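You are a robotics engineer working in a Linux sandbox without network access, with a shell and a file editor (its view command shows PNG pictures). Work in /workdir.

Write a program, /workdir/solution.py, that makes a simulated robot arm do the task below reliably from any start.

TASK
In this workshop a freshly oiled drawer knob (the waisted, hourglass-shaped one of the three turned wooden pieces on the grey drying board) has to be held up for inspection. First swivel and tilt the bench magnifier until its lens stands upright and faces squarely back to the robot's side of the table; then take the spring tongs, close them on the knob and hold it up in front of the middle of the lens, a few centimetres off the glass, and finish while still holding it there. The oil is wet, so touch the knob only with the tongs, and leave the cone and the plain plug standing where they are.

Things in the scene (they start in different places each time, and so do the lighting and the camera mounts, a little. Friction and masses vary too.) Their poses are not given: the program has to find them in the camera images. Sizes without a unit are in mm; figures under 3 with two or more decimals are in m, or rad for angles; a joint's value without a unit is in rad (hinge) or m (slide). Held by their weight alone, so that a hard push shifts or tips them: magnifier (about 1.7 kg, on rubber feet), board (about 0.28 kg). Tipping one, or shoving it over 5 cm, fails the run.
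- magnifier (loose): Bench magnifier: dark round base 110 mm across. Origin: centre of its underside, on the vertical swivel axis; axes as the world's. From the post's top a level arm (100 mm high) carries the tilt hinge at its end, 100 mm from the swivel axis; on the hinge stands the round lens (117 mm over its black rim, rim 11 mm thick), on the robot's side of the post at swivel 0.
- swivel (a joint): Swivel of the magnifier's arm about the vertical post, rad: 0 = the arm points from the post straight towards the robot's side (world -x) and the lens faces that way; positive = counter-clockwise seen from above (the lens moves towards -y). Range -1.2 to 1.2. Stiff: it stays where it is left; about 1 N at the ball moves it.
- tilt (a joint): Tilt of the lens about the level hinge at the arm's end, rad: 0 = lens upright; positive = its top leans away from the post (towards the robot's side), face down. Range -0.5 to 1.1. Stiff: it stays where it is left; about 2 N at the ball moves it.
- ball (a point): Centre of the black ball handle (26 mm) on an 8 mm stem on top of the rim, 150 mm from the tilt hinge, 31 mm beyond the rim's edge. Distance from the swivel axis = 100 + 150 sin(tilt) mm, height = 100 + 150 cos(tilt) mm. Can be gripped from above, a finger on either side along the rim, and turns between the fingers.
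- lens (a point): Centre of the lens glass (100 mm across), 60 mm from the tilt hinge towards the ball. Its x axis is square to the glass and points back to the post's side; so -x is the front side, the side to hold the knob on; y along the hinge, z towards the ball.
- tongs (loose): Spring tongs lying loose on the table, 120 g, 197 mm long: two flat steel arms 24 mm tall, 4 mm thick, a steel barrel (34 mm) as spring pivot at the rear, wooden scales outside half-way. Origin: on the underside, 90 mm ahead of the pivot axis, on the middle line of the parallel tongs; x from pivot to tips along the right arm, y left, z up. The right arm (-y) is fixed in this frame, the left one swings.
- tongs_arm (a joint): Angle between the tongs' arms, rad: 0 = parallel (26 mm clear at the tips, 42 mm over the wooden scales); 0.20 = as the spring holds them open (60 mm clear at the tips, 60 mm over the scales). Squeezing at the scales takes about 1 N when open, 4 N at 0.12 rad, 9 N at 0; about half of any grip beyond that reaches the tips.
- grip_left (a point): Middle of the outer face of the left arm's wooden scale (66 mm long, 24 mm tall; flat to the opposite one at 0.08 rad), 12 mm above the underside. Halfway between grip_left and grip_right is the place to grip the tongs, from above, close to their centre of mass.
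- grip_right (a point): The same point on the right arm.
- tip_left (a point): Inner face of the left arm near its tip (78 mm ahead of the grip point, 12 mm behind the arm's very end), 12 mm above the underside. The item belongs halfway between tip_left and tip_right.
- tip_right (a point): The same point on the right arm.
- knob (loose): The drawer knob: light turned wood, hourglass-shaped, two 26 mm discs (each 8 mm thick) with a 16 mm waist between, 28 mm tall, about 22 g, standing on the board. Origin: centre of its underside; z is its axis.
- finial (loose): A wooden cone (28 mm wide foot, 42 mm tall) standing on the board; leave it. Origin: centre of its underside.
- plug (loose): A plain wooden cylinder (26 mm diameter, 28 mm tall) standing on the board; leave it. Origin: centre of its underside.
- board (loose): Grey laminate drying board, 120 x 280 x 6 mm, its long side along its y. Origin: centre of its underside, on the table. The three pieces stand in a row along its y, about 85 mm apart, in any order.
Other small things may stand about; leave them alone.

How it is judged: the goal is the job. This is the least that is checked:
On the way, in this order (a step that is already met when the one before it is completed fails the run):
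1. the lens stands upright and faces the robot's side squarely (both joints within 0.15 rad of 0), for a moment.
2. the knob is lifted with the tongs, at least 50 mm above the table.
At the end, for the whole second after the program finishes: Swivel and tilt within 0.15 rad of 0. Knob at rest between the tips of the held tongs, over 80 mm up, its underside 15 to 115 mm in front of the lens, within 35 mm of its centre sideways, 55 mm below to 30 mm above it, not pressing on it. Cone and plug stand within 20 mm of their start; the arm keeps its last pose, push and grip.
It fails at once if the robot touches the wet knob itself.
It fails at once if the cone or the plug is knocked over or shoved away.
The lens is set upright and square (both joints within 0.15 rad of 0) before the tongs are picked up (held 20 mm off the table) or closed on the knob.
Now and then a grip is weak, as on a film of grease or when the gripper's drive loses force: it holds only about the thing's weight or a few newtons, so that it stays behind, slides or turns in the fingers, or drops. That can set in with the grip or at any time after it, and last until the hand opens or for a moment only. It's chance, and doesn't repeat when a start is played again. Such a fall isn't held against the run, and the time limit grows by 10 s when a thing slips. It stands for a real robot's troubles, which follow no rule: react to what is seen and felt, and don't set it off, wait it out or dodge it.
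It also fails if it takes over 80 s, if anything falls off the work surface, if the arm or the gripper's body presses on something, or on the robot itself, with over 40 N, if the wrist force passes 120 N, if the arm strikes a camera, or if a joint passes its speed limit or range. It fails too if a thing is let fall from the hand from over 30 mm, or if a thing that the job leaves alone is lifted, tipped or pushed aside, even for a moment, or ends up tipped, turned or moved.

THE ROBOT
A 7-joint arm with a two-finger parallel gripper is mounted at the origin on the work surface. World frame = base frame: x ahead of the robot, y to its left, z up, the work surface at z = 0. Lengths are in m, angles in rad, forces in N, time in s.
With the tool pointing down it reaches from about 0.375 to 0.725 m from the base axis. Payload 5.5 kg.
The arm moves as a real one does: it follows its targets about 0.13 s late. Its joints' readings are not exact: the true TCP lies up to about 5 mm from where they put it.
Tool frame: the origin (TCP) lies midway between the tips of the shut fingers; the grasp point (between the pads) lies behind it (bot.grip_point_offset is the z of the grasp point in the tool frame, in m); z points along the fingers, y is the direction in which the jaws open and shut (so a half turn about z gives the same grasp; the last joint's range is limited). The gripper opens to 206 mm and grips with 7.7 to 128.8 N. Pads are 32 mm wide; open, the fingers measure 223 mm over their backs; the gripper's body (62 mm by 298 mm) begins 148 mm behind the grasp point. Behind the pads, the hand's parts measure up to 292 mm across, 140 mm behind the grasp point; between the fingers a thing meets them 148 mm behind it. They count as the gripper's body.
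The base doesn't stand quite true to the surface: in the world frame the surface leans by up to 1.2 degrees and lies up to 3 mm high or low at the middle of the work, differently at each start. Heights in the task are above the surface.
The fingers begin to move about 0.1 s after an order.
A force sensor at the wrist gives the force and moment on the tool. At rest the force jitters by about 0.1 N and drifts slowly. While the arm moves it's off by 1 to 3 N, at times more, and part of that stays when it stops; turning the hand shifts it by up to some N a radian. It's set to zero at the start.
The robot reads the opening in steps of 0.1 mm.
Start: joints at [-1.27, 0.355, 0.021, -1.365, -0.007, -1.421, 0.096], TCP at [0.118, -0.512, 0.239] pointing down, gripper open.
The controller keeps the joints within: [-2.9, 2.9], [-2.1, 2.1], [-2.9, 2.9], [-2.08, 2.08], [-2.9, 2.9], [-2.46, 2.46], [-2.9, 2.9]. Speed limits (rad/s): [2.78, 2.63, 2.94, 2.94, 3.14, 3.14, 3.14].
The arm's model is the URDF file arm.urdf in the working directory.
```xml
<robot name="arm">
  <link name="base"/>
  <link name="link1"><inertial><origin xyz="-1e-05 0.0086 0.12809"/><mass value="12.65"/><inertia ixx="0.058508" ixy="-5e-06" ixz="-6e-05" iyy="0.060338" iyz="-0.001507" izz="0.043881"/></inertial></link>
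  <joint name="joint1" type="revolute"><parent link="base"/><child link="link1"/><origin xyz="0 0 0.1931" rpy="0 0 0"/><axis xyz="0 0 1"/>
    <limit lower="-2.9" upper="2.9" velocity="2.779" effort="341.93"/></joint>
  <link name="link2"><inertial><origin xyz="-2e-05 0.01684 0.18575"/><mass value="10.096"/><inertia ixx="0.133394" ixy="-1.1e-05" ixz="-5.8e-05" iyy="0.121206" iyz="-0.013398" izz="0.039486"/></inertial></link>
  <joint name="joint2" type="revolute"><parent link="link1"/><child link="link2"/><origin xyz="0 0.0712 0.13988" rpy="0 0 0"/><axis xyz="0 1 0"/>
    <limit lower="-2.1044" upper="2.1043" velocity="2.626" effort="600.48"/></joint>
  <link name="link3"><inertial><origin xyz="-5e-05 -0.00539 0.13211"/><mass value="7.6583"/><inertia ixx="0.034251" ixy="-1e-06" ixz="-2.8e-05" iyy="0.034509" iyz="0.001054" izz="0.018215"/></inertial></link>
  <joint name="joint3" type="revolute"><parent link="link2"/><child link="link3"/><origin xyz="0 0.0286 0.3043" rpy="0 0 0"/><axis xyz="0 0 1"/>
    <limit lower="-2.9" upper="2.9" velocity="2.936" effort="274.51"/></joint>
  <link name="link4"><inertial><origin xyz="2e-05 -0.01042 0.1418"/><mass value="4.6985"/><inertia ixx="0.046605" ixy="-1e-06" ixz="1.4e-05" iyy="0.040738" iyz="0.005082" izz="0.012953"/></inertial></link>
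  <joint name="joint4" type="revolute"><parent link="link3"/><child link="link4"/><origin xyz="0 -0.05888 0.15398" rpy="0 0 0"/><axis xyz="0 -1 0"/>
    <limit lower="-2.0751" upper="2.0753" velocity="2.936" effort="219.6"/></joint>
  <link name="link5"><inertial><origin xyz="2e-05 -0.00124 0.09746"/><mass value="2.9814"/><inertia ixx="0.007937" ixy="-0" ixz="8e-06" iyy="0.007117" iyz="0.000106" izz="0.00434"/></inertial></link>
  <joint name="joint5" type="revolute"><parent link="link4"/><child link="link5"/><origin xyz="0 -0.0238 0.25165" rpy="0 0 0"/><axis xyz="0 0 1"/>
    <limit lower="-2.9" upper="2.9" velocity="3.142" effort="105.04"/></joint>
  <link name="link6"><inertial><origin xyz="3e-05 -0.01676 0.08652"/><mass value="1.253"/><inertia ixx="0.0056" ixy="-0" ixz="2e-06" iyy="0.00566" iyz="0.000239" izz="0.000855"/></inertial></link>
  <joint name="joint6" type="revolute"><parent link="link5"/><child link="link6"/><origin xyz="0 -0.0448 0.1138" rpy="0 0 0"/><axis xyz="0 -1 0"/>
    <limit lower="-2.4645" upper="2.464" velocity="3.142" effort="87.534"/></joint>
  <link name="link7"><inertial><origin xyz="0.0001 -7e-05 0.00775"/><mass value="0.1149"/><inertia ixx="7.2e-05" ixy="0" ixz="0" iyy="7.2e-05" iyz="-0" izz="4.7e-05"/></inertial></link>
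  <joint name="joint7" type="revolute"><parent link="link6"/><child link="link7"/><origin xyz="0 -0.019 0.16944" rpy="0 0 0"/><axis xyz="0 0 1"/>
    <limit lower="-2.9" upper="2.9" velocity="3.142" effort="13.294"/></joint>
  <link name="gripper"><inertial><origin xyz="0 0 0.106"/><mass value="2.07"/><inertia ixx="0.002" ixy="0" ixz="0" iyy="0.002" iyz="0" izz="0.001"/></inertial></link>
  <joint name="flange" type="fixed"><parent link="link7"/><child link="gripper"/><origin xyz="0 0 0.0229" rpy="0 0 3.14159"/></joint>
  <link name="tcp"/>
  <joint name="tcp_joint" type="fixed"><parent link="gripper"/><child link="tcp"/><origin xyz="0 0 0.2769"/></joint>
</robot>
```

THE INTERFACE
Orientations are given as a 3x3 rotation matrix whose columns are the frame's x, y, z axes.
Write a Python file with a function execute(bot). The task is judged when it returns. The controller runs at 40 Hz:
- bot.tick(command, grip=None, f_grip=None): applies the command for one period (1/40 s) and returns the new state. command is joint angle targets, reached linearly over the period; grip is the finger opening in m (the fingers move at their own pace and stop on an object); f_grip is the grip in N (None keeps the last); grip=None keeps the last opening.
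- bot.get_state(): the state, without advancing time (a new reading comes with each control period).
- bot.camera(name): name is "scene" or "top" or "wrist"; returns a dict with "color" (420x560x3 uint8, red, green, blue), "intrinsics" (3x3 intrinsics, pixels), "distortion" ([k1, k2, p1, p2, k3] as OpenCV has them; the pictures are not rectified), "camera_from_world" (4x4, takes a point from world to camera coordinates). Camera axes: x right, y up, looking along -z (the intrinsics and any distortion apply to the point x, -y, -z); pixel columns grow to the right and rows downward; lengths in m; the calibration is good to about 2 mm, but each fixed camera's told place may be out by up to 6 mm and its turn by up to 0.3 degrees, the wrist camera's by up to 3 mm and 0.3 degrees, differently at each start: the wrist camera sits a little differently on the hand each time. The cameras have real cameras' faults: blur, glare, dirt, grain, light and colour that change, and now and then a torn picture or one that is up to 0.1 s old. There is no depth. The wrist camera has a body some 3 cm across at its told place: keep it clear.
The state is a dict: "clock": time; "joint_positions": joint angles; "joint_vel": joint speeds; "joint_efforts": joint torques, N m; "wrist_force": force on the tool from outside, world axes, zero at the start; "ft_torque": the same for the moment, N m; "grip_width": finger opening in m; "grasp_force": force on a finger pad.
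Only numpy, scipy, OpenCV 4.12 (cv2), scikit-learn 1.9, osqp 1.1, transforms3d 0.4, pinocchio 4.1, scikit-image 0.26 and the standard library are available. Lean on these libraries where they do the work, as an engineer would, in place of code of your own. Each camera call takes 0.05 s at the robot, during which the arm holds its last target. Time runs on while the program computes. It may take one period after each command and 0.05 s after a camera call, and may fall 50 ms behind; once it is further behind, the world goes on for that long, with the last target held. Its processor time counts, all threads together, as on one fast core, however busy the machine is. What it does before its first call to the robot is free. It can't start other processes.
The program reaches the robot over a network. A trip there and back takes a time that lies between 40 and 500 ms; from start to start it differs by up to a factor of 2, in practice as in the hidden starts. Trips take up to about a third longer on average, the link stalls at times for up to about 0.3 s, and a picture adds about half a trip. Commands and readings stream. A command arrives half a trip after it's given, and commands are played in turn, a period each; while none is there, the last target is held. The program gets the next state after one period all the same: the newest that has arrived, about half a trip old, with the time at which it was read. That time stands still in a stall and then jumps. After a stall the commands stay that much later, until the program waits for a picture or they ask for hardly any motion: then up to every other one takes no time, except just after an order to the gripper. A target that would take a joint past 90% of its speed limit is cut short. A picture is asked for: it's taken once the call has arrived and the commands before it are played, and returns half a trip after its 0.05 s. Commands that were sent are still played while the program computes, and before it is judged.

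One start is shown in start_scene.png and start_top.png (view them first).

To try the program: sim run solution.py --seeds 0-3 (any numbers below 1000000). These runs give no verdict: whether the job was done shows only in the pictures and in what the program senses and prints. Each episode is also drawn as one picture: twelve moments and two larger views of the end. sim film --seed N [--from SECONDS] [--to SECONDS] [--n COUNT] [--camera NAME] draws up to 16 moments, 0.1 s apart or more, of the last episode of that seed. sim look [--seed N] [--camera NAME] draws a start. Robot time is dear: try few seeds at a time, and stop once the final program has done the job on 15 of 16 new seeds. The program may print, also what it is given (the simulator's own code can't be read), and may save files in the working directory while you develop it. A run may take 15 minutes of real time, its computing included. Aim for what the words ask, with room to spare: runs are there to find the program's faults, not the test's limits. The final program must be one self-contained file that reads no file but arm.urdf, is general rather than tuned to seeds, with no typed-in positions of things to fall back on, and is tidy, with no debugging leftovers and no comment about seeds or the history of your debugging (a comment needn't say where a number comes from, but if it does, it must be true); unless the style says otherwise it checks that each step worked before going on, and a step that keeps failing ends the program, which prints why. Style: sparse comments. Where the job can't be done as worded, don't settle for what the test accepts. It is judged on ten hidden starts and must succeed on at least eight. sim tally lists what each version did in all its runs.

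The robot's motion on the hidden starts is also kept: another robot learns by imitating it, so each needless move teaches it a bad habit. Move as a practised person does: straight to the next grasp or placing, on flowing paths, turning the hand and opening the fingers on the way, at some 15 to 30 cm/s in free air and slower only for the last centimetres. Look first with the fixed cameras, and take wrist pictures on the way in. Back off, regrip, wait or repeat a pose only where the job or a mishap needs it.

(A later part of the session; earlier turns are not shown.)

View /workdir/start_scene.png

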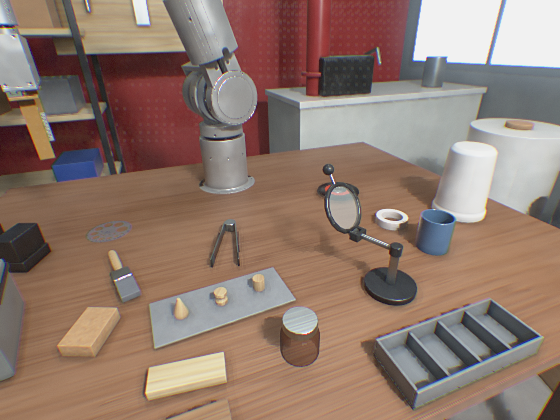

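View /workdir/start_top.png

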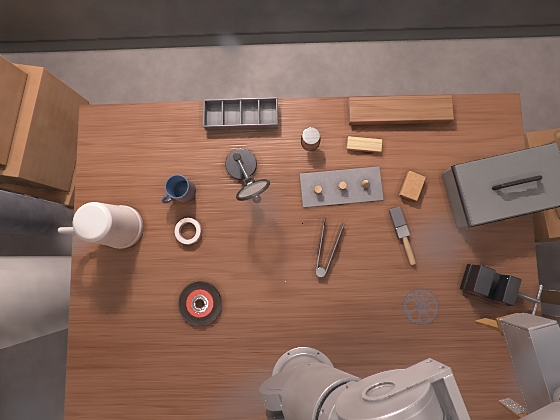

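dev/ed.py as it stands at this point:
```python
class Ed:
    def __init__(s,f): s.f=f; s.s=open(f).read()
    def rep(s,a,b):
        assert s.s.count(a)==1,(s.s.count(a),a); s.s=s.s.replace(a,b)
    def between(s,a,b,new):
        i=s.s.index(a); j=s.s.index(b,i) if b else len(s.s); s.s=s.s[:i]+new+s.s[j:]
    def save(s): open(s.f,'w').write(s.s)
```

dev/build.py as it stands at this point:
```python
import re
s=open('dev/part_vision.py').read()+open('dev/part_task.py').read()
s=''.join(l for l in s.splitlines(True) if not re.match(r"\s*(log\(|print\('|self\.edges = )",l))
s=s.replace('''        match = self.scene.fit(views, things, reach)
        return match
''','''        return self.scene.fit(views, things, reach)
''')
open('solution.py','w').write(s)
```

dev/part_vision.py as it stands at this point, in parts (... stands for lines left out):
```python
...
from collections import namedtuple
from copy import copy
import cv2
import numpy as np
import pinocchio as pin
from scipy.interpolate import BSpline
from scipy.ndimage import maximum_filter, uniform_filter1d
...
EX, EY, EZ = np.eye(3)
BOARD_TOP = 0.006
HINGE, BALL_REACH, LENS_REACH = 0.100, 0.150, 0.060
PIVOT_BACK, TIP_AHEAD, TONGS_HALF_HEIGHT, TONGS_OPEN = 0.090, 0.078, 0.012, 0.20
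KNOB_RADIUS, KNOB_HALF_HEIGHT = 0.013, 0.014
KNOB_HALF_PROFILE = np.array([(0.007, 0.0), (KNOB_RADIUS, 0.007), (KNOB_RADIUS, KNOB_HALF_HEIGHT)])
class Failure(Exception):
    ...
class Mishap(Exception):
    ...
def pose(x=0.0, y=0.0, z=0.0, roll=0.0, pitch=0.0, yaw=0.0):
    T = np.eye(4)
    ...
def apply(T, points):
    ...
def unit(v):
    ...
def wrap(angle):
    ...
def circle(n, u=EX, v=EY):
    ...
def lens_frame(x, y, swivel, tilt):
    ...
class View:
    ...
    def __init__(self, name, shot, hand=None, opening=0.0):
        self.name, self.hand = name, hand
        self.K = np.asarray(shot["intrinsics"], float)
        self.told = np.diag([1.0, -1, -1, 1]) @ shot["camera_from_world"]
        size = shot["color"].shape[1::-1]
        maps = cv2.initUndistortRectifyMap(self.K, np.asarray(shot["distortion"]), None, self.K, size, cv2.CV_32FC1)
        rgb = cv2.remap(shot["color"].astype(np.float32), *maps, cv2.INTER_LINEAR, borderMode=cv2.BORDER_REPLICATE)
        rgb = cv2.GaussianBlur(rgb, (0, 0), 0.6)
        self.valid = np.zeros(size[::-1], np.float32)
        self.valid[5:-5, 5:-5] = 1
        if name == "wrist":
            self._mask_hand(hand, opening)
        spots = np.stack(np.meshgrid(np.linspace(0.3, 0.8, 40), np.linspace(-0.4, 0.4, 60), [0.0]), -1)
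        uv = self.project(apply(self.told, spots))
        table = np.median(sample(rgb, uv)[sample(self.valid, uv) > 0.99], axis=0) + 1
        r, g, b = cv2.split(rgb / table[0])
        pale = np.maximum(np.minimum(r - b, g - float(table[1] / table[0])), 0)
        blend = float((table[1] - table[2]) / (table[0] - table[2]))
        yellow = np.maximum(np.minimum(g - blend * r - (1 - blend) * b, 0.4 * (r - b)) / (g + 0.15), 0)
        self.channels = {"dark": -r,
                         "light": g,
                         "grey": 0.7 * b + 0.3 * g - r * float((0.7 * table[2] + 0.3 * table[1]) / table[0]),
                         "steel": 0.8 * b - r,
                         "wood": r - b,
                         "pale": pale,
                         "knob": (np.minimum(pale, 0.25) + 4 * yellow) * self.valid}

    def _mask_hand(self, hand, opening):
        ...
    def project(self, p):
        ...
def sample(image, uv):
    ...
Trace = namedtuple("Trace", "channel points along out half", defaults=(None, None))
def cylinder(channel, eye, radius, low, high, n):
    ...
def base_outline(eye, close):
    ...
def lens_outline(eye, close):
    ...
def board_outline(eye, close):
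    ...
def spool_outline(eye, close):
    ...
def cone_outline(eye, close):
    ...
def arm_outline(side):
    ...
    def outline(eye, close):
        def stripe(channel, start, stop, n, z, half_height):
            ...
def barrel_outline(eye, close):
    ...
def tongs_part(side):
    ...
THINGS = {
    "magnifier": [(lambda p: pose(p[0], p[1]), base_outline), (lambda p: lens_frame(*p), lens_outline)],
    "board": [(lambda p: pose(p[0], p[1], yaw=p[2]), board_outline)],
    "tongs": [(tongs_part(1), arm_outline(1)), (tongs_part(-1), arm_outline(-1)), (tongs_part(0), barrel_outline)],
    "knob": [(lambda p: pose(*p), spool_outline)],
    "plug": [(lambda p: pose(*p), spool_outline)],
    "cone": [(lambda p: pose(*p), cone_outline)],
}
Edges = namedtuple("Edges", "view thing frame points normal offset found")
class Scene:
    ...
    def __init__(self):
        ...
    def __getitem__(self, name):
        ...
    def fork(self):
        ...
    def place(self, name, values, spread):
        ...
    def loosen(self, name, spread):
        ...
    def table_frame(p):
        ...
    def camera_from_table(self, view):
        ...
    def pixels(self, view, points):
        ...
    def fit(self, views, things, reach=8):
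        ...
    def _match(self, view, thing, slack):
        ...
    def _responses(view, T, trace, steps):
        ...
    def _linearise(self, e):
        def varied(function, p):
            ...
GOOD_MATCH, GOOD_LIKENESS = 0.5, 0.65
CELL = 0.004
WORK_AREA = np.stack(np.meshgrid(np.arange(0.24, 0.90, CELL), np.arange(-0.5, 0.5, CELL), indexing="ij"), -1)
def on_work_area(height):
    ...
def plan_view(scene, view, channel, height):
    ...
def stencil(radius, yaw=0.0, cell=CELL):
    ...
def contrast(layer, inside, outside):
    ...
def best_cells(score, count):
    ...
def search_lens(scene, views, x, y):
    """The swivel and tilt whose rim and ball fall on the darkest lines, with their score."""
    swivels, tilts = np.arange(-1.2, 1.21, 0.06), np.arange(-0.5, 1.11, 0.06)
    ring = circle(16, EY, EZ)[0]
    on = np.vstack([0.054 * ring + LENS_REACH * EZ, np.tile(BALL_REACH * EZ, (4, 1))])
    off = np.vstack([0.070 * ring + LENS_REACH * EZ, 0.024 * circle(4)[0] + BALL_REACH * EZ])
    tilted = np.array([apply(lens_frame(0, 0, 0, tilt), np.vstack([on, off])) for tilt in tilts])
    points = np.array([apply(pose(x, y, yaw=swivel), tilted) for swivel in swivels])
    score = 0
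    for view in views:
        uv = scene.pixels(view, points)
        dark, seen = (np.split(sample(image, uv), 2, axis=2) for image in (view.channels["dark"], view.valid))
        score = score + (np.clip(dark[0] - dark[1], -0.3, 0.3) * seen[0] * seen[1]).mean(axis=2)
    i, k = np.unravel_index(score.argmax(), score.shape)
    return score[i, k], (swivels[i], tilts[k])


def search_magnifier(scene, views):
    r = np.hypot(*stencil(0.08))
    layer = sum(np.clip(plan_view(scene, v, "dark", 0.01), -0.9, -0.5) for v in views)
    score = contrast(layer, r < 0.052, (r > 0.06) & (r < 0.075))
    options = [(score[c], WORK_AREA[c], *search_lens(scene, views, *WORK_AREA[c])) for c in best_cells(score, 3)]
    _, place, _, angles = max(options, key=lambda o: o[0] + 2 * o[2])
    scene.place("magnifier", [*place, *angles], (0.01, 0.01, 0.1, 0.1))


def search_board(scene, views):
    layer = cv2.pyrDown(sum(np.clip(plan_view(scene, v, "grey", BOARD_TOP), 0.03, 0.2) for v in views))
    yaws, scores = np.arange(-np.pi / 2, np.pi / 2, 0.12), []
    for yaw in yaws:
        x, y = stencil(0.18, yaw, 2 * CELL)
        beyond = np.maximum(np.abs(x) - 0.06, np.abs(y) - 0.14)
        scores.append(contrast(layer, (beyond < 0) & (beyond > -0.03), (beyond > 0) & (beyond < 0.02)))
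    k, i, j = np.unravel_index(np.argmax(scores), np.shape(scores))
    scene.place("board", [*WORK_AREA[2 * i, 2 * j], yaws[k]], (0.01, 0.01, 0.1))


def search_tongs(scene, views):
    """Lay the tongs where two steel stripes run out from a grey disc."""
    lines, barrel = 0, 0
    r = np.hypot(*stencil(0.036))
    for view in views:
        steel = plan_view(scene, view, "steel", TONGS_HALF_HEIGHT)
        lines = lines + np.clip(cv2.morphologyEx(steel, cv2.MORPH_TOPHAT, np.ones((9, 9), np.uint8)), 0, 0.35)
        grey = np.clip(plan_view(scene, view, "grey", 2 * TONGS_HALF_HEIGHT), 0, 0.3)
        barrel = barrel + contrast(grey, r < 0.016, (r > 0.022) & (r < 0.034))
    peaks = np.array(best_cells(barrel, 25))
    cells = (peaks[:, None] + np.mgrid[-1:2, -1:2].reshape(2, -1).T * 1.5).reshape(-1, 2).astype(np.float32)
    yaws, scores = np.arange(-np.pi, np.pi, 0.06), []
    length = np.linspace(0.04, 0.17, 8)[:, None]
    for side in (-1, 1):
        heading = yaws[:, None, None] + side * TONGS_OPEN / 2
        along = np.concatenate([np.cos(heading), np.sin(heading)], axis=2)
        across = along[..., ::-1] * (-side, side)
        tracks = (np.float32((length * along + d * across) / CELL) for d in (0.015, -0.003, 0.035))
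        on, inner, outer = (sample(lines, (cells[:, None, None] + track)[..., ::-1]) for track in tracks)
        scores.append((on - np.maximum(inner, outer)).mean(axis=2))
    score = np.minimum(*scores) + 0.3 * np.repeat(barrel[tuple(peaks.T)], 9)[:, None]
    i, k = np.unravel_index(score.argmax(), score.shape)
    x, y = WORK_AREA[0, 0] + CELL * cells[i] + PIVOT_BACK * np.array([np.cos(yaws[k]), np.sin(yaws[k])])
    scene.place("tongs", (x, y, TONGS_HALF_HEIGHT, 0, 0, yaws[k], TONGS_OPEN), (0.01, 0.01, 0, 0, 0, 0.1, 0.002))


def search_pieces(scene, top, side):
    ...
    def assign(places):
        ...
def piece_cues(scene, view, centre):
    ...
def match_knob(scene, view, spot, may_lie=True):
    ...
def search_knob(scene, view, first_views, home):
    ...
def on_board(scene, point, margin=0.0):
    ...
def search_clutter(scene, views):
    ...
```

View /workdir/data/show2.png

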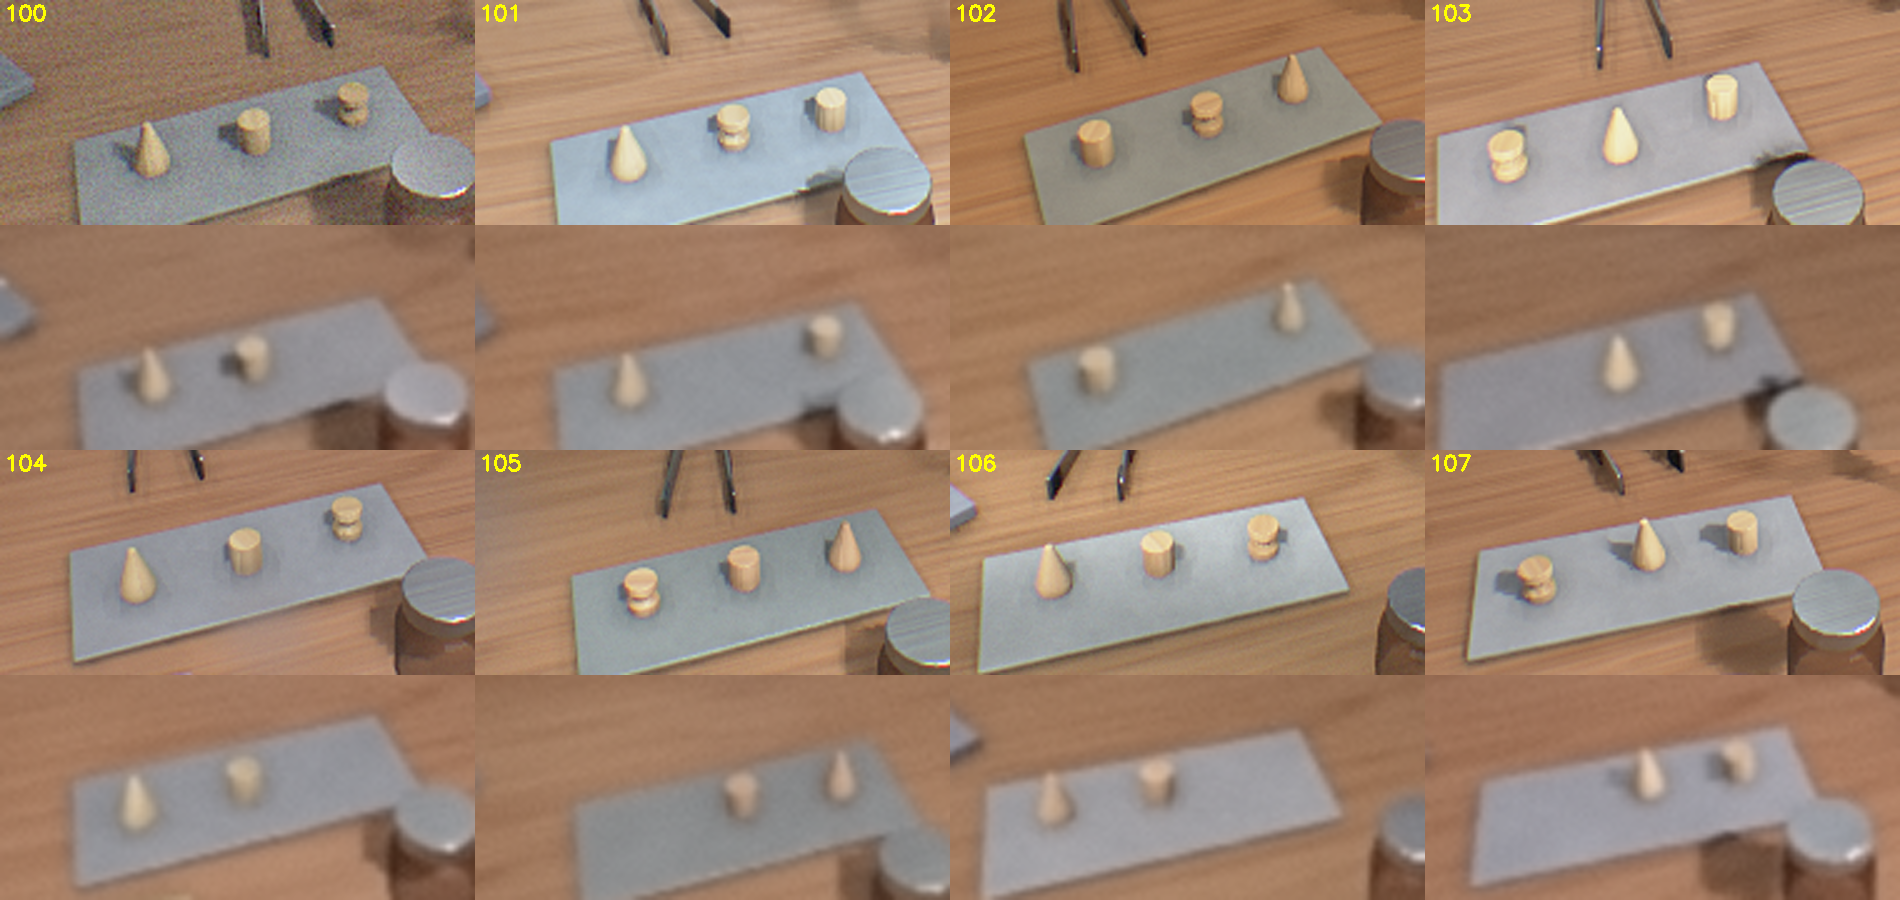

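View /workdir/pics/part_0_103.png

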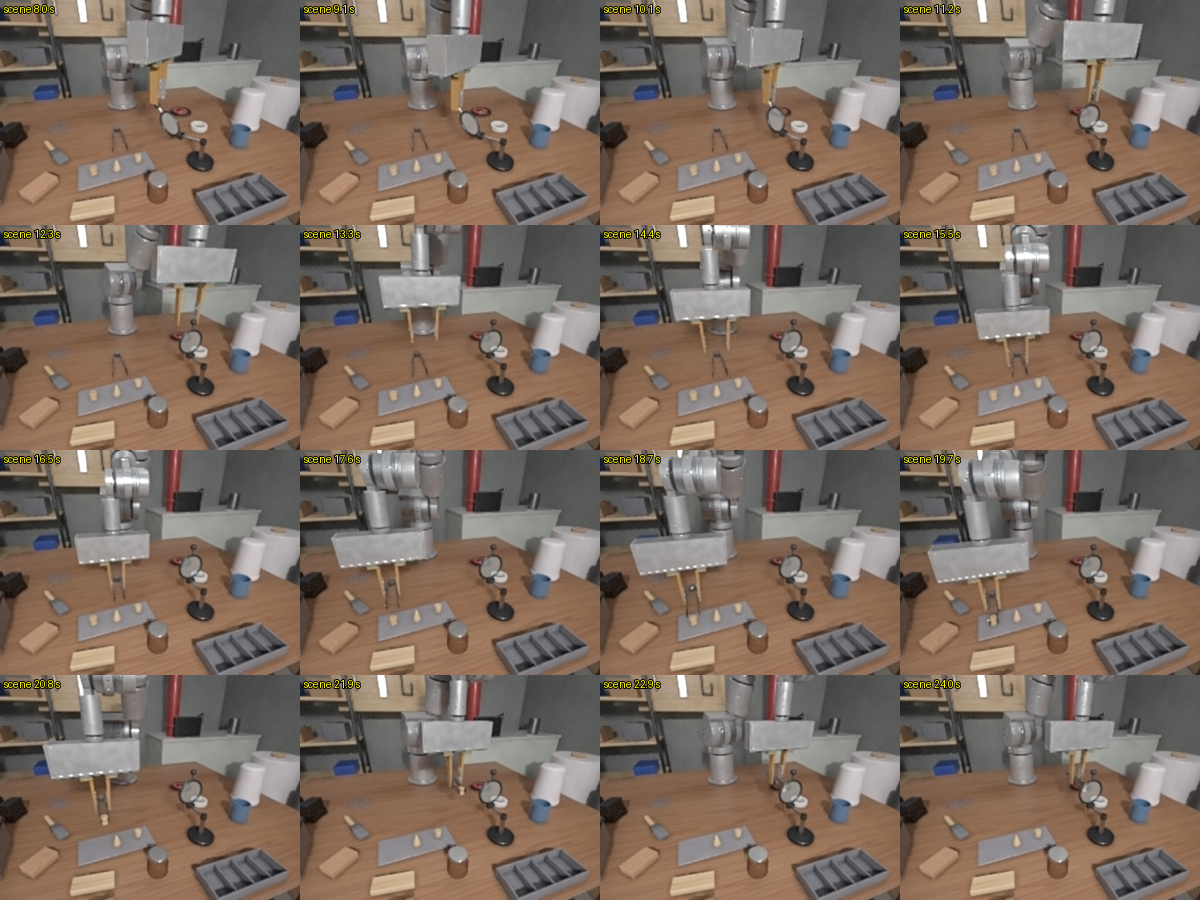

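```bash
cd /workdir; sim film --seed 103 --from 0.5 --to 9.5 --n 16
```

```bash
cd /workdir; ls -t pics | head -2; cp pics/$(ls -t pics | head -1) data/show.png
```

View /workdir/data/show.png

```text
picture: /workdir/pics/part_1_103.png
```

```text
part_1_103.png
look_21.png
```

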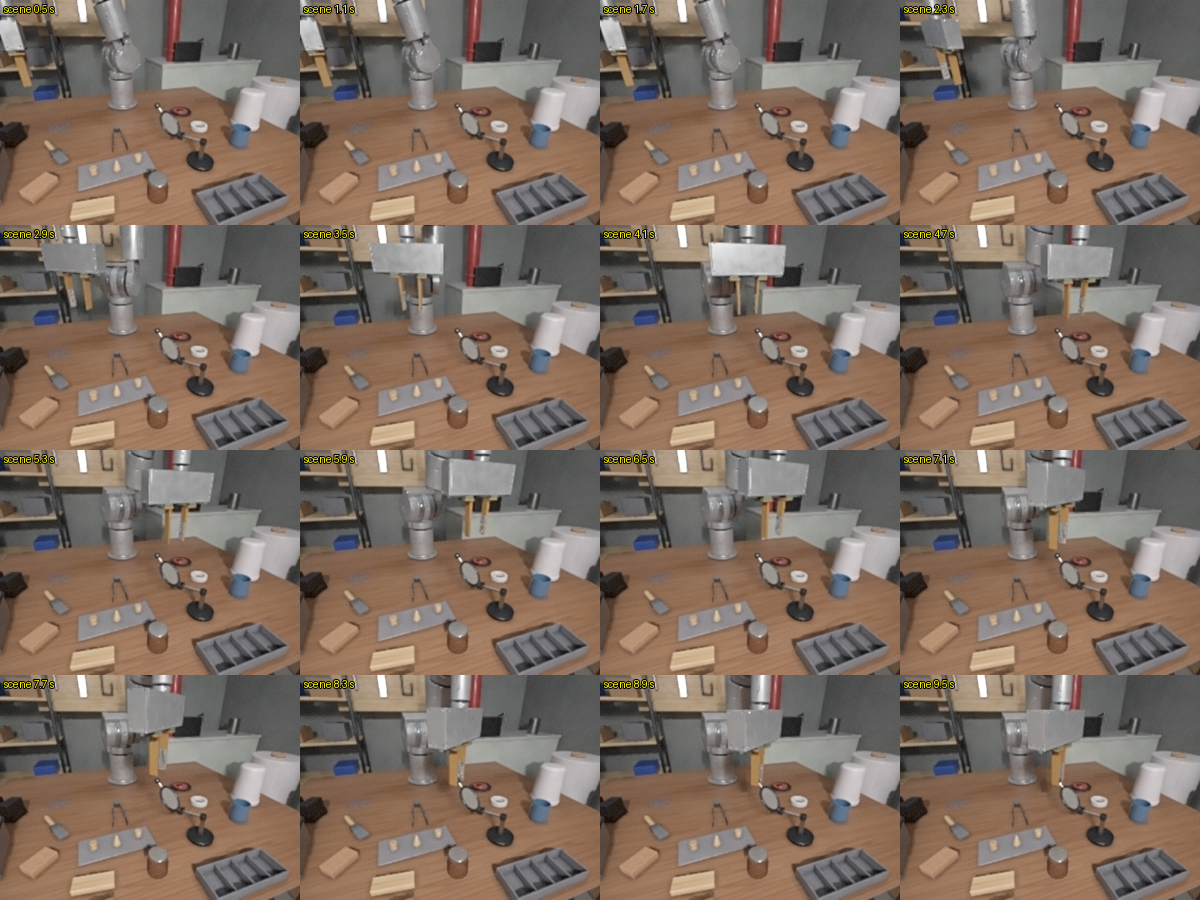

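```bash
cd /workdir; cat > dev/cap2.py <<'E'
import pickle
def execute(bot):
    out=[]
    for n in ('top','scene')*2:
        c=bot.camera(n); c['name']=n; out.append(c)
    name='data/s_%06d.pkl'%int(abs(out[0]['camera_from_world'][0,3])*1e6); print(name)
    pickle.dump(out,open(name,'wb'))
E
sim run dev/cap2.py --seeds 103-103 | grep data; sim run dev/cap2.py --seeds 200-223 | grep -c data
cat > dev/off6.py <<'E'
import sys,pickle,glob,io,contextlib; sys.path.insert(0,'dev')
from part_vision import *
np.set_printoptions(precision=2,suppress=True,linewidth=200)
for f in sorted(glob.glob('data/s_*')+(glob.glob('data/r_*') if len(sys.argv)>1 else [])):
    d=pickle.load(open(f,'rb')); d=d['shots'][:2] if isinstance(d,dict) else d
    for k in range(0,len(d),2):
        sc=Scene(); vs=[View(c['name'],c) for c in d[k:k+2]]
        search_magnifier(sc,vs);search_board(sc,vs);search_tongs(sc,vs); m=sc.fit(vs,['magnifier','board','tongs'],4)
        o=io.StringIO()
        with contextlib.redirect_stdout(o): ok=search_pieces(sc,*vs)
        print(f[5:13],np.array(list(m.values())),sc['magnifier'],sc['tongs'][[0,1,5]],sc['knob'][:2],o.getvalue().strip(),'' if ok and min(m.values())>.72 else '<<<<')
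E
python3 dev/off6.py
```

```text
    data/s_024740.pkl
24
s_000038 [0.85 1.   0.92] [0.72 0.23 0.49 0.41] [ 0.45 -0.04  0.22] [ 0.66 -0.24] cues [-0.11  0.22  0.29] [0.01 0.   0.3 ] 
s_000038 [0.86 1.   0.91] [0.72 0.23 0.49 0.41] [ 0.45 -0.04  0.22] [ 0.66 -0.24] cues [-0.11  0.21  0.29] [0.01 0.   0.3 ] 
s_000297 [0.87 0.95 0.8 ] [0.71 0.21 0.62 0.72] [ 0.43 -0.09 -0.04] [ 0.65 -0.02] cues [-0.03  0.3   0.33] [0.   0.   0.29] 
s_000297 [0.86 0.97 0.8 ] [0.71 0.21 0.63 0.72] [ 0.43 -0.09 -0.04] [ 0.65 -0.02] cues [-0.04  0.3   0.34] [0.   0.01 0.29] 
s_000504 [0.94 0.98 0.93] [0.72 0.19 0.67 0.52] [ 0.44  0.01 -0.1 ] [ 0.66 -0.14] cues [0.04 0.35 0.33] [0.  0.4 0. ] 
s_000504 [0.94 0.98 0.93] [0.72 0.19 0.67 0.52] [ 0.44  0.01 -0.1 ] [ 0.66 -0.14] cues [0.04 0.36 0.34] [0.01 0.4  0.  ] 
s_000923 [0.89 0.97 0.86] [0.72 0.21 0.68 0.51] [ 0.45 -0.17 -0.15] [ 0.66 -0.21] cues [-0.02  0.34  0.38] [0.01 0.   0.09] 
s_000923 [0.92 0.96 0.79] [0.72 0.2  0.68 0.52] [ 0.45 -0.17 -0.15] [ 0.66 -0.21] cues [-0.    0.36  0.39] [0.01 0.   0.09] 
s_001396 [0.91 1.   0.95] [0.74 0.18 0.75 0.61] [ 0.45 -0.15 -0.28] [ 0.65 -0.21] cues [-0.01  0.36  0.34] [0.  0.2 0. ] 
s_001396 [0.92 1.   0.95] [0.74 0.18 0.75 0.61] [ 0.45 -0.15 -0.28] [ 0.65 -0.21] cues [-0.01  0.36  0.33] [0.01 0.21 0.  ] 
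s_002223 [0.86 1.   0.75] [0.74 0.22 0.65 0.45] [ 0.46 -0.14 -0.14] [ 0.65 -0.23] cues [-0.01  0.39  0.41] [0.01 0.   0.13] 
s_002223 [0.88 1.   0.74] [0.74 0.22 0.65 0.45] [ 0.46 -0.14 -0.15] [ 0.65 -0.23] cues [-0.01  0.39  0.41] [0.01 0.   0.13] 
s_004642 [0.9  0.93 0.91] [0.71 0.2  0.67 0.52] [ 0.44 -0.13 -0.24] [ 0.66 -0.18] cues [-0.02  0.3   0.29] [0.01 0.   0.24] 
s_004642 [0.89 0.93 0.94] [0.72 0.2  0.67 0.52] [ 0.44 -0.13 -0.24] [ 0.66 -0.18] cues [-0.02  0.28  0.28] [0.01 0.   0.24] 
s_006213 [0.9  0.97 0.94] [0.73 0.22 0.65 0.4 ] [ 0.43 -0.02  0.27] [ 0.65 -0.05] cues [-0.01  0.37  0.34] [0.   0.18 0.  ] 
s_006213 [0.9  0.97 0.95] [0.73 0.22 0.65 0.4 ] [ 0.43 -0.02  0.27] [ 0.65 -0.05] cues [-0.01  0.38  0.35] [0.   0.18 0.  ] 
s_007499 [0.9  0.98 0.9 ] [0.74 0.22 0.64 0.67] [ 0.43 -0.08  0.05] [ 0.65 -0.15] cues [0.   0.35 0.36] [0.01 0.   0.26] 
s_007499 [0.9  0.98 0.89] [0.74 0.22 0.64 0.67] [ 0.43 -0.08  0.05] [ 0.65 -0.15] cues [0.   0.35 0.36] [0.01 0.   0.27] 
s_010478 [0.9  1.   0.91] [0.72 0.22 0.48 0.62] [ 0.45 -0.07  0.16] [ 0.66 -0.04] cues [0.03 0.32 0.35] [0.01 0.   0.29] 
s_010478 [0.9 1.  0.9] [0.72 0.22 0.48 0.62] [ 0.45 -0.07  0.16] [ 0.66 -0.04] cues [0.04 0.32 0.36] [0.02 0.   0.29] 
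s_016209 [0.88 0.9  0.87] [0.73 0.23 0.57 0.55] [0.45 0.   0.2 ] [ 0.66 -0.1 ] cues [0.05 0.39 0.37] [0.02 0.18 0.  ] 
s_016209 [0.88 0.91 0.87] [0.73 0.23 0.57 0.55] [0.45 0.   0.2 ] [ 0.66 -0.1 ] cues [0.05 0.39 0.38] [0.01 0.18 0.  ] 
s_019431 [0.93 0.99 0.97] [0.72 0.23 0.75 0.75] [ 0.44 -0.13  0.32] [ 0.65 -0.21] cues [-0.01  0.4   0.37] [0.02 0.01 0.16] 
s_019431 [0.94 0.99 0.94] [0.72 0.23 0.75 0.75] [ 0.44 -0.13  0.32] [ 0.65 -0.21] cues [0.03 0.41 0.4 ] [0.01 0.   0.19] 
s_020078 [0.92 0.94 0.94] [0.74 0.23 0.64 0.66] [ 0.43 -0.05 -0.25] [ 0.65 -0.21] cues [-0.01  0.39  0.37] [0.   0.12 0.  ] 
s_020078 [0.91 0.93 0.92] [0.74 0.23 0.64 0.66] [ 0.43 -0.05 -0.25] [ 0.65 -0.21] cues [-0.01  0.38  0.38] [0.   0.13 0.  ] 
s_022393 [0.9  0.96 0.93] [0.74 0.22 0.62 0.76] [ 0.46 -0.01  0.17] [ 0.66 -0.1 ] cues [0.01 0.43 0.41] [0.02 0.17 0.  ] 
s_022393 [0.91 0.96 0.94] [0.74 0.22 0.62 0.76] [ 0.46 -0.01  0.17] [ 0.66 -0.1 ] cues [0.01 0.43 0.41] [0.02 0.17 0.  ] 
s_024740 [0.48 0.99 0.95] [0.71 0.19 0.17 0.78] [ 0.45 -0.1  -0.07] [ 0.64 -0.22] cues [0.05 0.3  0.41] [0.01 0.   0.08] <<<<
s_024740 [0.52 0.99 0.95] [0.71 0.19 0.18 0.79] [ 0.45 -0.1  -0.07] [ 0.65 -0.22] cues [0.05 0.3  0.41] [0.01 0.   0.08] <<<<
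s_026352 [0.92 0.94 0.94] [0.74 0.2  0.52 0.68] [ 0.43 -0.16  0.3 ] [ 0.66 -0.05] cues [0.02 0.31 0.28] [0.01 0.23 0.  ] 
s_026352 [0.92 0.9  0.93] [0.74 0.21 0.53 0.68] [ 0.43 -0.16  0.3 ] [ 0.66 -0.05] cues [0.02 0.26 0.31] [0.   0.   0.21] 
s_026712 [0.92 0.95 0.89] [0.7  0.2  0.76 0.59] [ 0.45 -0.09 -0.25] [ 0.66 -0.01] cues [-0.05  0.27  0.31] [0.01 0.   0.12] 
s_026712 [0.92 0.95 0.88] [0.7  0.2  0.76 0.59] [ 0.45 -0.09 -0.25] [ 0.66 -0.01] cues [-0.05  0.28  0.31] [0.01 0.   0.12] 
s_031112 [0.88 0.98 0.95] [0.74 0.24 0.67 0.54] [ 0.44 -0.08  0.08] [ 0.67 -0.03] cues [0.   0.33 0.38] [0.01 0.   0.17] 
s_031112 [0.88 0.98 0.96] [0.74 0.24 0.67 0.54] [ 0.44 -0.08  0.08] [ 0.67 -0.03] cues [0.01 0.33 0.39] [0.01 0.   0.18] 
s_031632 [0.89 1.   0.82] [0.74 0.2  0.49 0.53] [ 0.45 -0.04 -0.07] [ 0.68 -0.2 ] cues [0.09 0.18 0.18] [0.01 0.05 0.  ] 
s_031632 [0.89 1.   0.83] [0.74 0.2  0.49 0.53] [ 0.45 -0.04 -0.07] [ 0.68 -0.2 ] cues [0.09 0.19 0.17] [0.01 0.05 0.  ] 
s_036829 [0.93 0.97 0.96] [0.73 0.19 0.72 0.47] [ 0.44 -0.13 -0.24] [ 0.66 -0.01] cues [0.06 0.43 0.41] [0.01 0.   0.34] 
s_036829 [0.93 0.97 0.95] [0.73 0.19 0.72 0.47] [ 0.44 -0.13 -0.24] [ 0.66 -0.01] cues [0.06 0.43 0.41] [0.01 0.   0.33] 
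s_038654 [0.92 0.99 0.84] [0.73 0.2  0.53 0.75] [ 0.43 -0.12  0.16] [ 0.64 -0.02] cues [0.04 0.35 0.33] [0.01 0.31 0.  ] 
s_038654 [0.9  0.99 0.78] [0.73 0.2  0.53 0.74] [ 0.43 -0.12  0.17] [ 0.64 -0.02] cues [0.02 0.35 0.34] [0.02 0.28 0.  ] 
s_039504 [0.93 1.   0.88] [0.73 0.19 0.8  0.49] [ 0.45 -0.01 -0.28] [ 0.66 -0.24] cues [-0.    0.17  0.26] [0.   0.   0.13] 
s_039504 [0.92 1.   0.86] [0.73 0.19 0.8  0.49] [ 0.45 -0.01 -0.28] [ 0.66 -0.24] cues [-0.01  0.19  0.27] [0.   0.   0.14] 
s_041400 [0.9  0.97 0.94] [0.74 0.19 0.48 0.56] [ 0.44 -0.12  0.34] [ 0.65 -0.12] cues [-0.    0.26  0.31] [0.   0.   0.08] 
s_041400 [0.89 0.97 0.92] [0.74 0.19 0.48 0.56] [ 0.44 -0.12  0.34] [ 0.65 -0.12] cues [-0.01  0.26  0.32] [0.   0.   0.08] 
s_043128 [0.89 0.97 0.87] [0.74 0.19 0.77 0.53] [ 0.45 -0.12 -0.1 ] [ 0.67 -0.2 ] cues [0.04 0.35 0.35] [0.   0.   0.21] 
s_043128 [0.9  0.98 0.87] [0.74 0.19 0.77 0.54] [ 0.45 -0.12 -0.1 ] [ 0.67 -0.2 ] cues [-0.01  0.37  0.33] [0.01 0.   0.21] 
s_043244 [0.9  0.97 0.75] [0.71 0.22 0.41 0.44] [ 0.43 -0.04  0.17] [ 0.65 -0.19] cues [-0.07  0.13  0.26] [0.   0.06 0.  ] 
s_043244 [0.9  0.97 0.73] [0.71 0.22 0.41 0.44] [ 0.43 -0.04  0.17] [ 0.65 -0.19] cues [-0.07  0.13  0.26] [0.   0.06 0.  ]
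```

```bash
cd /workdir; python3 - <<'E'
import sys,pickle,glob,io,contextlib; sys.path.insert(0,'dev')
from part_vision import *
d=pickle.load(open('data/s_024740.pkl','rb'))
sc=Scene(); vs=[View(c['name'],c) for c in d[:2]]
search_magnifier(sc,vs); print(sc['magnifier']); 
for v in vs: print(search_lens(sc,[v],*sc['magnifier'][:2]))
up=lambda a:cv2.resize(a,(560,560),interpolation=cv2.INTER_CUBIC)
top=np.hstack([up(d[0]['color'][120:240,190:310]),up(d[1]['color'][140:320,270:450]),up(d[1]['color'][240:350,160:310])])
rows=[]
for f in sorted(glob.glob('data/s_*')):
    d=pickle.load(open(f,'rb')); sc=Scene(); vs=[View(c['name'],c) for c in d[:2]]
    search_board(sc,vs);sc.fit(vs,['board'],4)
    with contextlib.redirect_stdout(io.StringIO()): search_pieces(sc,*vs)
    im=cv2.undistort(d[1]['color'],d[1]['intrinsics'],d[1]['distortion'])
    rows.append(np.vstack([cv2.resize(cv2.getRectSubPix(im,(30,30),tuple(map(float,sc.pixels(vs[1],sc[k][:3])))),(128,128),interpolation=cv2.INTER_CUBIC) for k in ('knob','plug')]))
rows.append(rows[0]*0)
b=np.vstack([np.hstack(rows[:13]),np.hstack(rows[13:26])])
cv2.imwrite('data/show.png',np.vstack([top[:,:1664],b])[...,::-1])
E
```

View /workdir/data/show.png

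```text
[0.704 0.196 0.18  0.82 ]
(np.float32(0.19670486), (np.float64(0.7800000000000018), np.float64(0.7)))
(np.float32(0.14216612), (np.float64(0.8400000000000019), np.float64(0.8199999999999998)))
```

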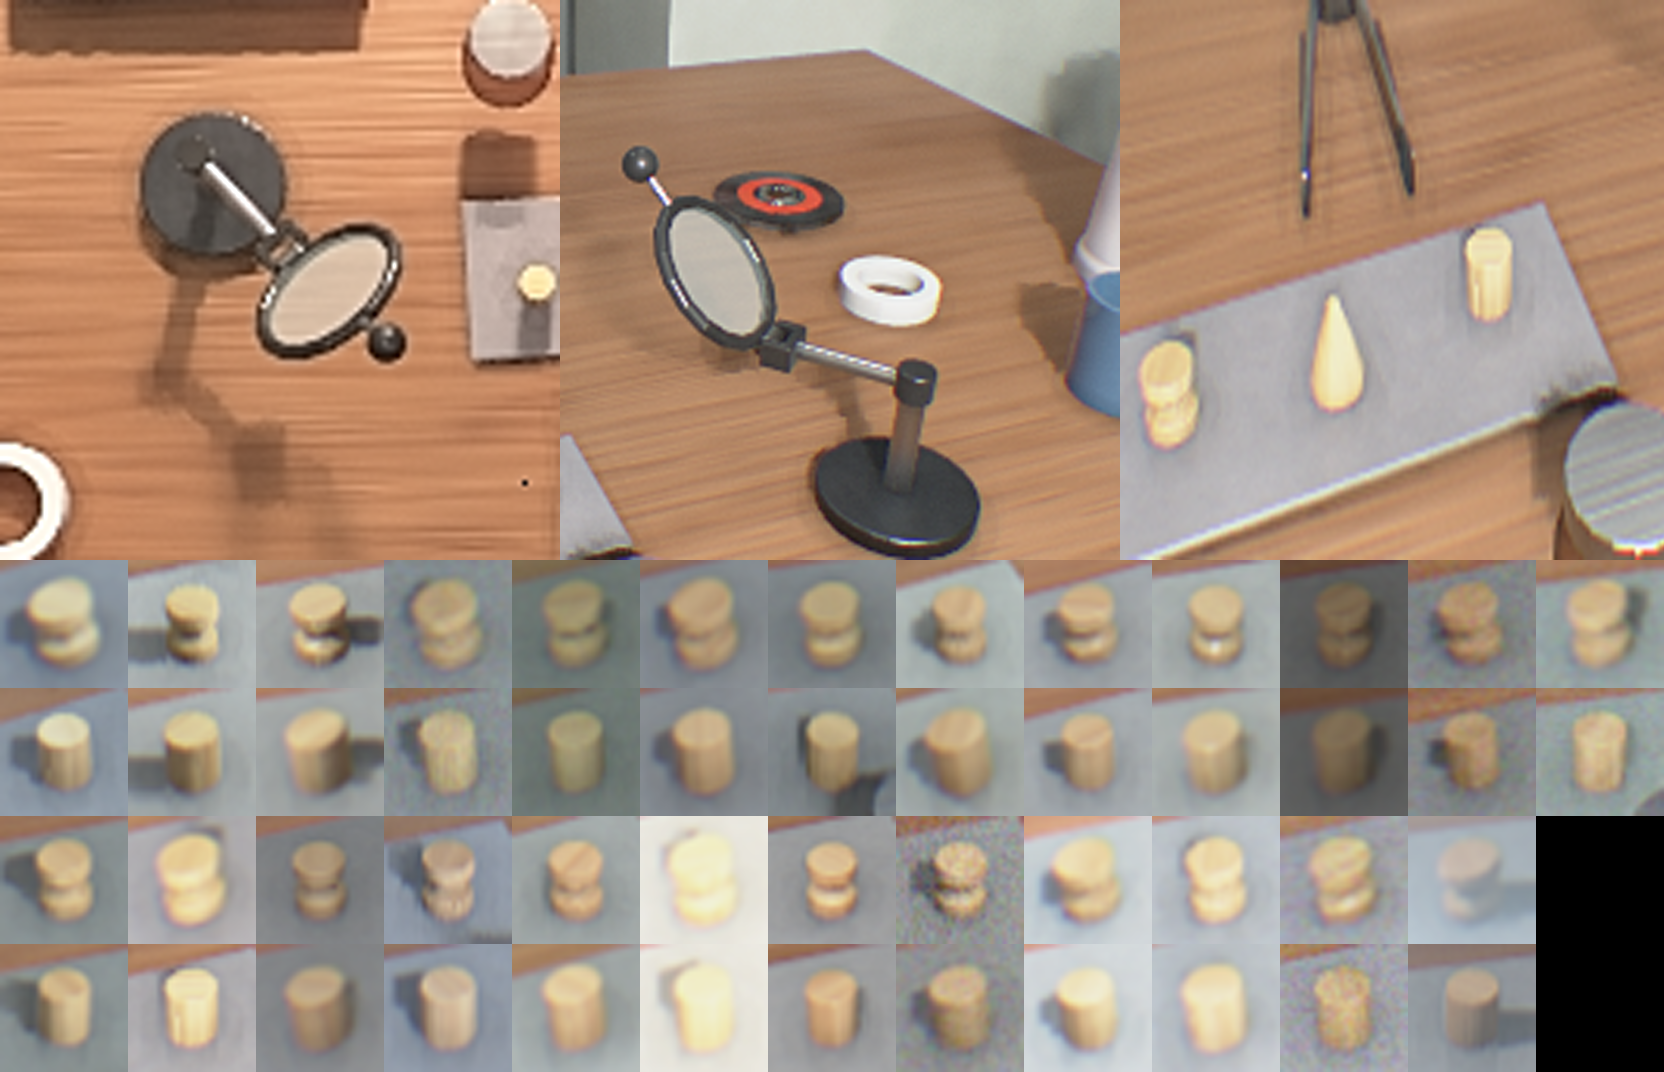

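```bash
cd /workdir; python3 - <<'E'
import sys; sys.path.insert(0,'dev')
from ed import Ed
e=Ed('dev/part_vision.py')
e.between('        dark, seen = (np.split','    i, k = np.unravel_index(score.argmax(), score.shape)\n    return score','''        (on, off), dark = np.split(uv, 2, axis=2), view.channels["dark"]
        gain = sample(cv2.blur(cv2.dilate(dark, np.ones((3, 3), np.uint8)), (3, 3)), on) - sample(dark, off)
        score = score + (np.clip(gain, -0.3, 0.3) * sample(view.valid, on) * sample(view.valid, off)).mean(axis=2)
''')
e.rep('''        uv = scene.pixels(view, points)
        (on, off), dark = np.split(uv, 2, axis=2), view.channels["dark"]
''','''        on, off = np.split(scene.pixels(view, points), 2, axis=2)
        dark = view.channels["dark"]
''')
e.rep('''    on = np.vstack([0.054 * ring''','''    parts = np.vstack([0.054 * ring''')
e.rep('''    off = np.vstack([0.070 * ring''','''    beside = np.vstack([0.070 * ring''')
e.rep('np.vstack([on, off])','np.vstack([parts, beside])')
e.between('    _, place, _, angles = max(options','\n\ndef search_board','''    _, place, _, angles = max(options, key=lambda o: o[0] + 2 * o[2])
    fits = []
    for subset in [None] + [[view] for view in views]:
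        trial = scene.fork()
        trial.place("magnifier", [*place, *(search_lens(scene, subset, *place)[1] if subset else angles)],
                    (0.01, 0.01, 0.1, 0.1))
        fits.append((trial.fit(views, ["magnifier"], 5)["magnifier"], trial["magnifier"]))
        if fits[-1][0] > 0.75:
            break
    scene.place("magnifier", max(fits, key=lambda f: f[0])[1], (0.01, 0.01, 0.1, 0.1))
''')
e.rep('"light": g,','"light": 0.3 * g + 0.7 * b,')
e.save()
E
python3 dev/off6.py all | awk 'NR%2==1 || /r_/ || /<<</' | cut -c1-170
```

```text
r_001912 [0.91 0.99 0.94] [0.73 0.2  0.75 0.66] [ 0.45 -0.09 -0.33] [ 0.66 -0.01] cues [0.04 0.38 0.42] [0.02 0.   0.26] 
r_002605 [0.86 0.98 0.74] [0.72 0.2  0.55 0.79] [ 0.43 -0.08  0.02] [ 0.66 -0.2 ] cues [0.03 0.41 0.43] [0.   0.   0.12] 
r_003159 [0.9  1.   0.87] [0.71 0.2  0.44 0.63] [ 0.45 -0.03  0.29] [ 0.67 -0.15] cues [0.02 0.4  0.42] [0.01 0.   0.09] 
r_006487 [0.92 1.   0.91] [0.71 0.25 0.48 0.53] [ 0.45 -0.01  0.31] [ 0.64 -0.11] cues [0.04 0.36 0.37] [0.   0.07 0.  ] 
r_010246 [0.91 0.96 0.88] [0.74 0.19 0.46 0.59] [ 0.44  0.   -0.13] [ 0.65 -0.03] cues [0.01 0.39 0.42] [0.01 0.   0.17] 
r_010726 [0.88 0.97 0.9 ] [0.73 0.19 0.4  0.72] [ 0.45 -0.06 -0.09] [ 0.66 -0.12] cues [0.02 0.35 0.41] [0.01 0.27 0.  ] 
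r_016363 [0.93 0.96 0.85] [0.72 0.25 0.71 0.74] [ 0.44 -0.12 -0.23] [ 0.65 -0.13] cues [0.03 0.27 0.35] [0.01 0.   0.14] 
r_016633 [0.9  0.98 0.89] [0.72 0.24 0.49 0.52] [ 0.44 -0.16  0.01] [ 0.67 -0.25] cues [0.01 0.44 0.47] [0.01 0.   0.33] 
r_016842 [0.9  0.97 0.89] [0.74 0.23 0.51 0.41] [ 0.45 -0.16  0.27] [ 0.66 -0.05] cues [0.04 0.36 0.35] [0.01 0.   0.26] 
r_021638 [0.94 0.96 0.94] [0.7  0.19 0.64 0.44] [ 0.44 -0.11  0.06] [ 0.65 -0.04] cues [0.02 0.42 0.41] [0.   0.   0.26] 
r_022001 [0.87 0.98 0.96] [0.74 0.21 0.43 0.63] [ 0.45 -0.15 -0.01] [ 0.66 -0.1 ] cues [-0.    0.31  0.3 ] [0.   0.   0.29] 
r_024804 [0.94 0.92 0.9 ] [0.73 0.24 0.43 0.61] [0.44 0.01 0.2 ] [ 0.66 -0.19] cues [0.02 0.31 0.29] [0.   0.   0.13] 
r_026259 [0.91 0.96 0.9 ] [0.74 0.24 0.52 0.42] [ 0.45 -0.07  0.34] [ 0.69 -0.2 ] cues [0.01 0.38 0.38] [0.01 0.   0.16] 
r_029067 [0.94 0.93 0.97] [0.74 0.19 0.72 0.68] [0.46 0.01 0.29] [ 0.66 -0.18] cues [0.08 0.43 0.41] [0.   0.14 0.  ] 
r_033059 [0.95 0.97 0.94] [0.72 0.25 0.79 0.52] [0.44 0.01 0.16] [ 0.65 -0.18] cues [-0.    0.34  0.31] [0.   0.27 0.  ] 
r_033895 [0.92 0.97 0.93] [0.7  0.21 0.41 0.46] [ 0.44 -0.11 -0.19] [ 0.66 -0.16] cues [0.03 0.43 0.47] [0.02 0.19 0.  ] 
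r_039353 [0.94 0.99 0.92] [0.73 0.21 0.54 0.64] [ 0.44 -0.14  0.19] [ 0.64 -0.01] cues [0.04 0.3  0.34] [0.   0.   0.16] 
s_000038 [0.86 1.   0.91] [0.72 0.23 0.49 0.41] [ 0.45 -0.04  0.22] [ 0.66 -0.24] cues [-0.11  0.21  0.29] [0.   0.   0.27] 
s_000297 [0.86 0.96 0.8 ] [0.71 0.21 0.63 0.72] [ 0.43 -0.09 -0.04] [ 0.65 -0.02] cues [-0.04  0.3   0.34] [0.   0.01 0.26] 
s_000504 [0.94 0.98 0.93] [0.72 0.19 0.67 0.52] [ 0.44  0.01 -0.1 ] [ 0.66 -0.14] cues [0.04 0.36 0.34] [0.   0.33 0.  ] 
s_000923 [0.92 0.96 0.78] [0.72 0.21 0.68 0.52] [ 0.45 -0.17 -0.15] [ 0.66 -0.21] cues [-0.    0.36  0.39] [0.01 0.   0.08] 
s_001396 [0.92 1.   0.95] [0.74 0.18 0.75 0.61] [ 0.45 -0.15 -0.28] [ 0.65 -0.21] cues [-0.01  0.36  0.33] [0.01 0.14 0.  ] 
s_002223 [0.88 1.   0.74] [0.74 0.22 0.65 0.45] [ 0.46 -0.14 -0.15] [ 0.65 -0.23] cues [-0.01  0.39  0.41] [0.01 0.   0.05] 
s_004642 [0.89 0.93 0.94] [0.71 0.2  0.67 0.53] [ 0.44 -0.13 -0.24] [ 0.66 -0.18] cues [-0.02  0.28  0.28] [0.01 0.   0.22] 
s_006213 [0.9  0.97 0.95] [0.73 0.22 0.65 0.4 ] [ 0.43 -0.02  0.27] [ 0.65 -0.05] cues [-0.01  0.35  0.38] [0.   0.   0.12] 
s_007499 [0.9  0.98 0.89] [0.74 0.22 0.64 0.67] [ 0.43 -0.08  0.05] [ 0.65 -0.15] cues [0.   0.35 0.36] [0.01 0.   0.21] 
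s_010478 [0.9  1.   0.91] [0.72 0.22 0.48 0.62] [ 0.45 -0.07  0.16] [ 0.66 -0.04] cues [0.04 0.32 0.36] [0.01 0.   0.25] 
s_016209 [0.88 0.91 0.87] [0.73 0.23 0.57 0.55] [0.45 0.   0.2 ] [ 0.66 -0.1 ] cues [0.05 0.39 0.38] [0.01 0.13 0.  ] 
s_019431 [0.93 0.99 0.94] [0.72 0.23 0.75 0.75] [ 0.44 -0.13  0.32] [ 0.65 -0.21] cues [0.03 0.41 0.4 ] [0.02 0.   0.16] 
s_020078 [0.91 0.93 0.92] [0.74 0.23 0.64 0.66] [ 0.43 -0.05 -0.25] [ 0.65 -0.21] cues [-0.01  0.38  0.38] [0.01 0.08 0.  ] 
s_022393 [0.91 0.96 0.94] [0.74 0.22 0.62 0.76] [ 0.46 -0.01  0.17] [ 0.66 -0.1 ] cues [0.01 0.43 0.42] [0.01 0.14 0.  ] 
s_024740 [0.96 0.99 0.95] [0.71 0.19 0.75 0.74] [ 0.46 -0.1  -0.07] [ 0.65 -0.22] cues [0.05 0.3  0.41] [0.   0.   0.08] 
s_026352 [0.92 0.9  0.93] [0.74 0.2  0.53 0.68] [ 0.43 -0.16  0.3 ] [ 0.66 -0.05] cues [0.02 0.26 0.31] [0.   0.   0.17] 
s_026712 [0.91 0.95 0.88] [0.7  0.2  0.76 0.59] [ 0.45 -0.09 -0.25] [ 0.66 -0.01] cues [-0.05  0.28  0.31] [0.01 0.   0.07] 
s_031112 [0.88 0.98 0.96] [0.74 0.24 0.67 0.54] [ 0.44 -0.08  0.08] [ 0.67 -0.03] cues [0.01 0.33 0.39] [0.01 0.   0.14] 
s_031632 [0.88 1.   0.83] [0.74 0.2  0.49 0.52] [ 0.45 -0.04 -0.07] [ 0.68 -0.2 ] cues [0.09 0.18 0.17] [0.   0.09 0.  ] 
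s_036829 [0.93 0.97 0.95] [0.73 0.19 0.72 0.47] [ 0.44 -0.13 -0.24] [ 0.66 -0.01] cues [0.06 0.43 0.41] [0.01 0.   0.29] 
s_038654 [0.9  0.99 0.78] [0.73 0.2  0.53 0.74] [ 0.43 -0.12  0.17] [ 0.64 -0.02] cues [0.02 0.35 0.34] [0.02 0.25 0.  ] 
s_039504 [0.93 1.   0.86] [0.73 0.19 0.8  0.49] [ 0.45 -0.01 -0.28] [ 0.66 -0.24] cues [-0.01  0.19  0.27] [0.   0.   0.08] 
s_041400 [0.89 0.97 0.92] [0.74 0.19 0.48 0.56] [ 0.44 -0.12  0.34] [ 0.65 -0.12] cues [-0.01  0.26  0.32] [0.   0.   0.09] 
s_043128 [0.9  0.98 0.87] [0.74 0.19 0.77 0.54] [ 0.45 -0.12 -0.1 ] [ 0.67 -0.2 ] cues [-0.01  0.32  0.37] [0.   0.19 0.  ] 
s_043244 [0.9  0.97 0.74] [0.71 0.22 0.41 0.44] [ 0.43 -0.04  0.17] [ 0.65 -0.19] cues [-0.07  0.13  0.26] [0.   0.03 0.  ]
```

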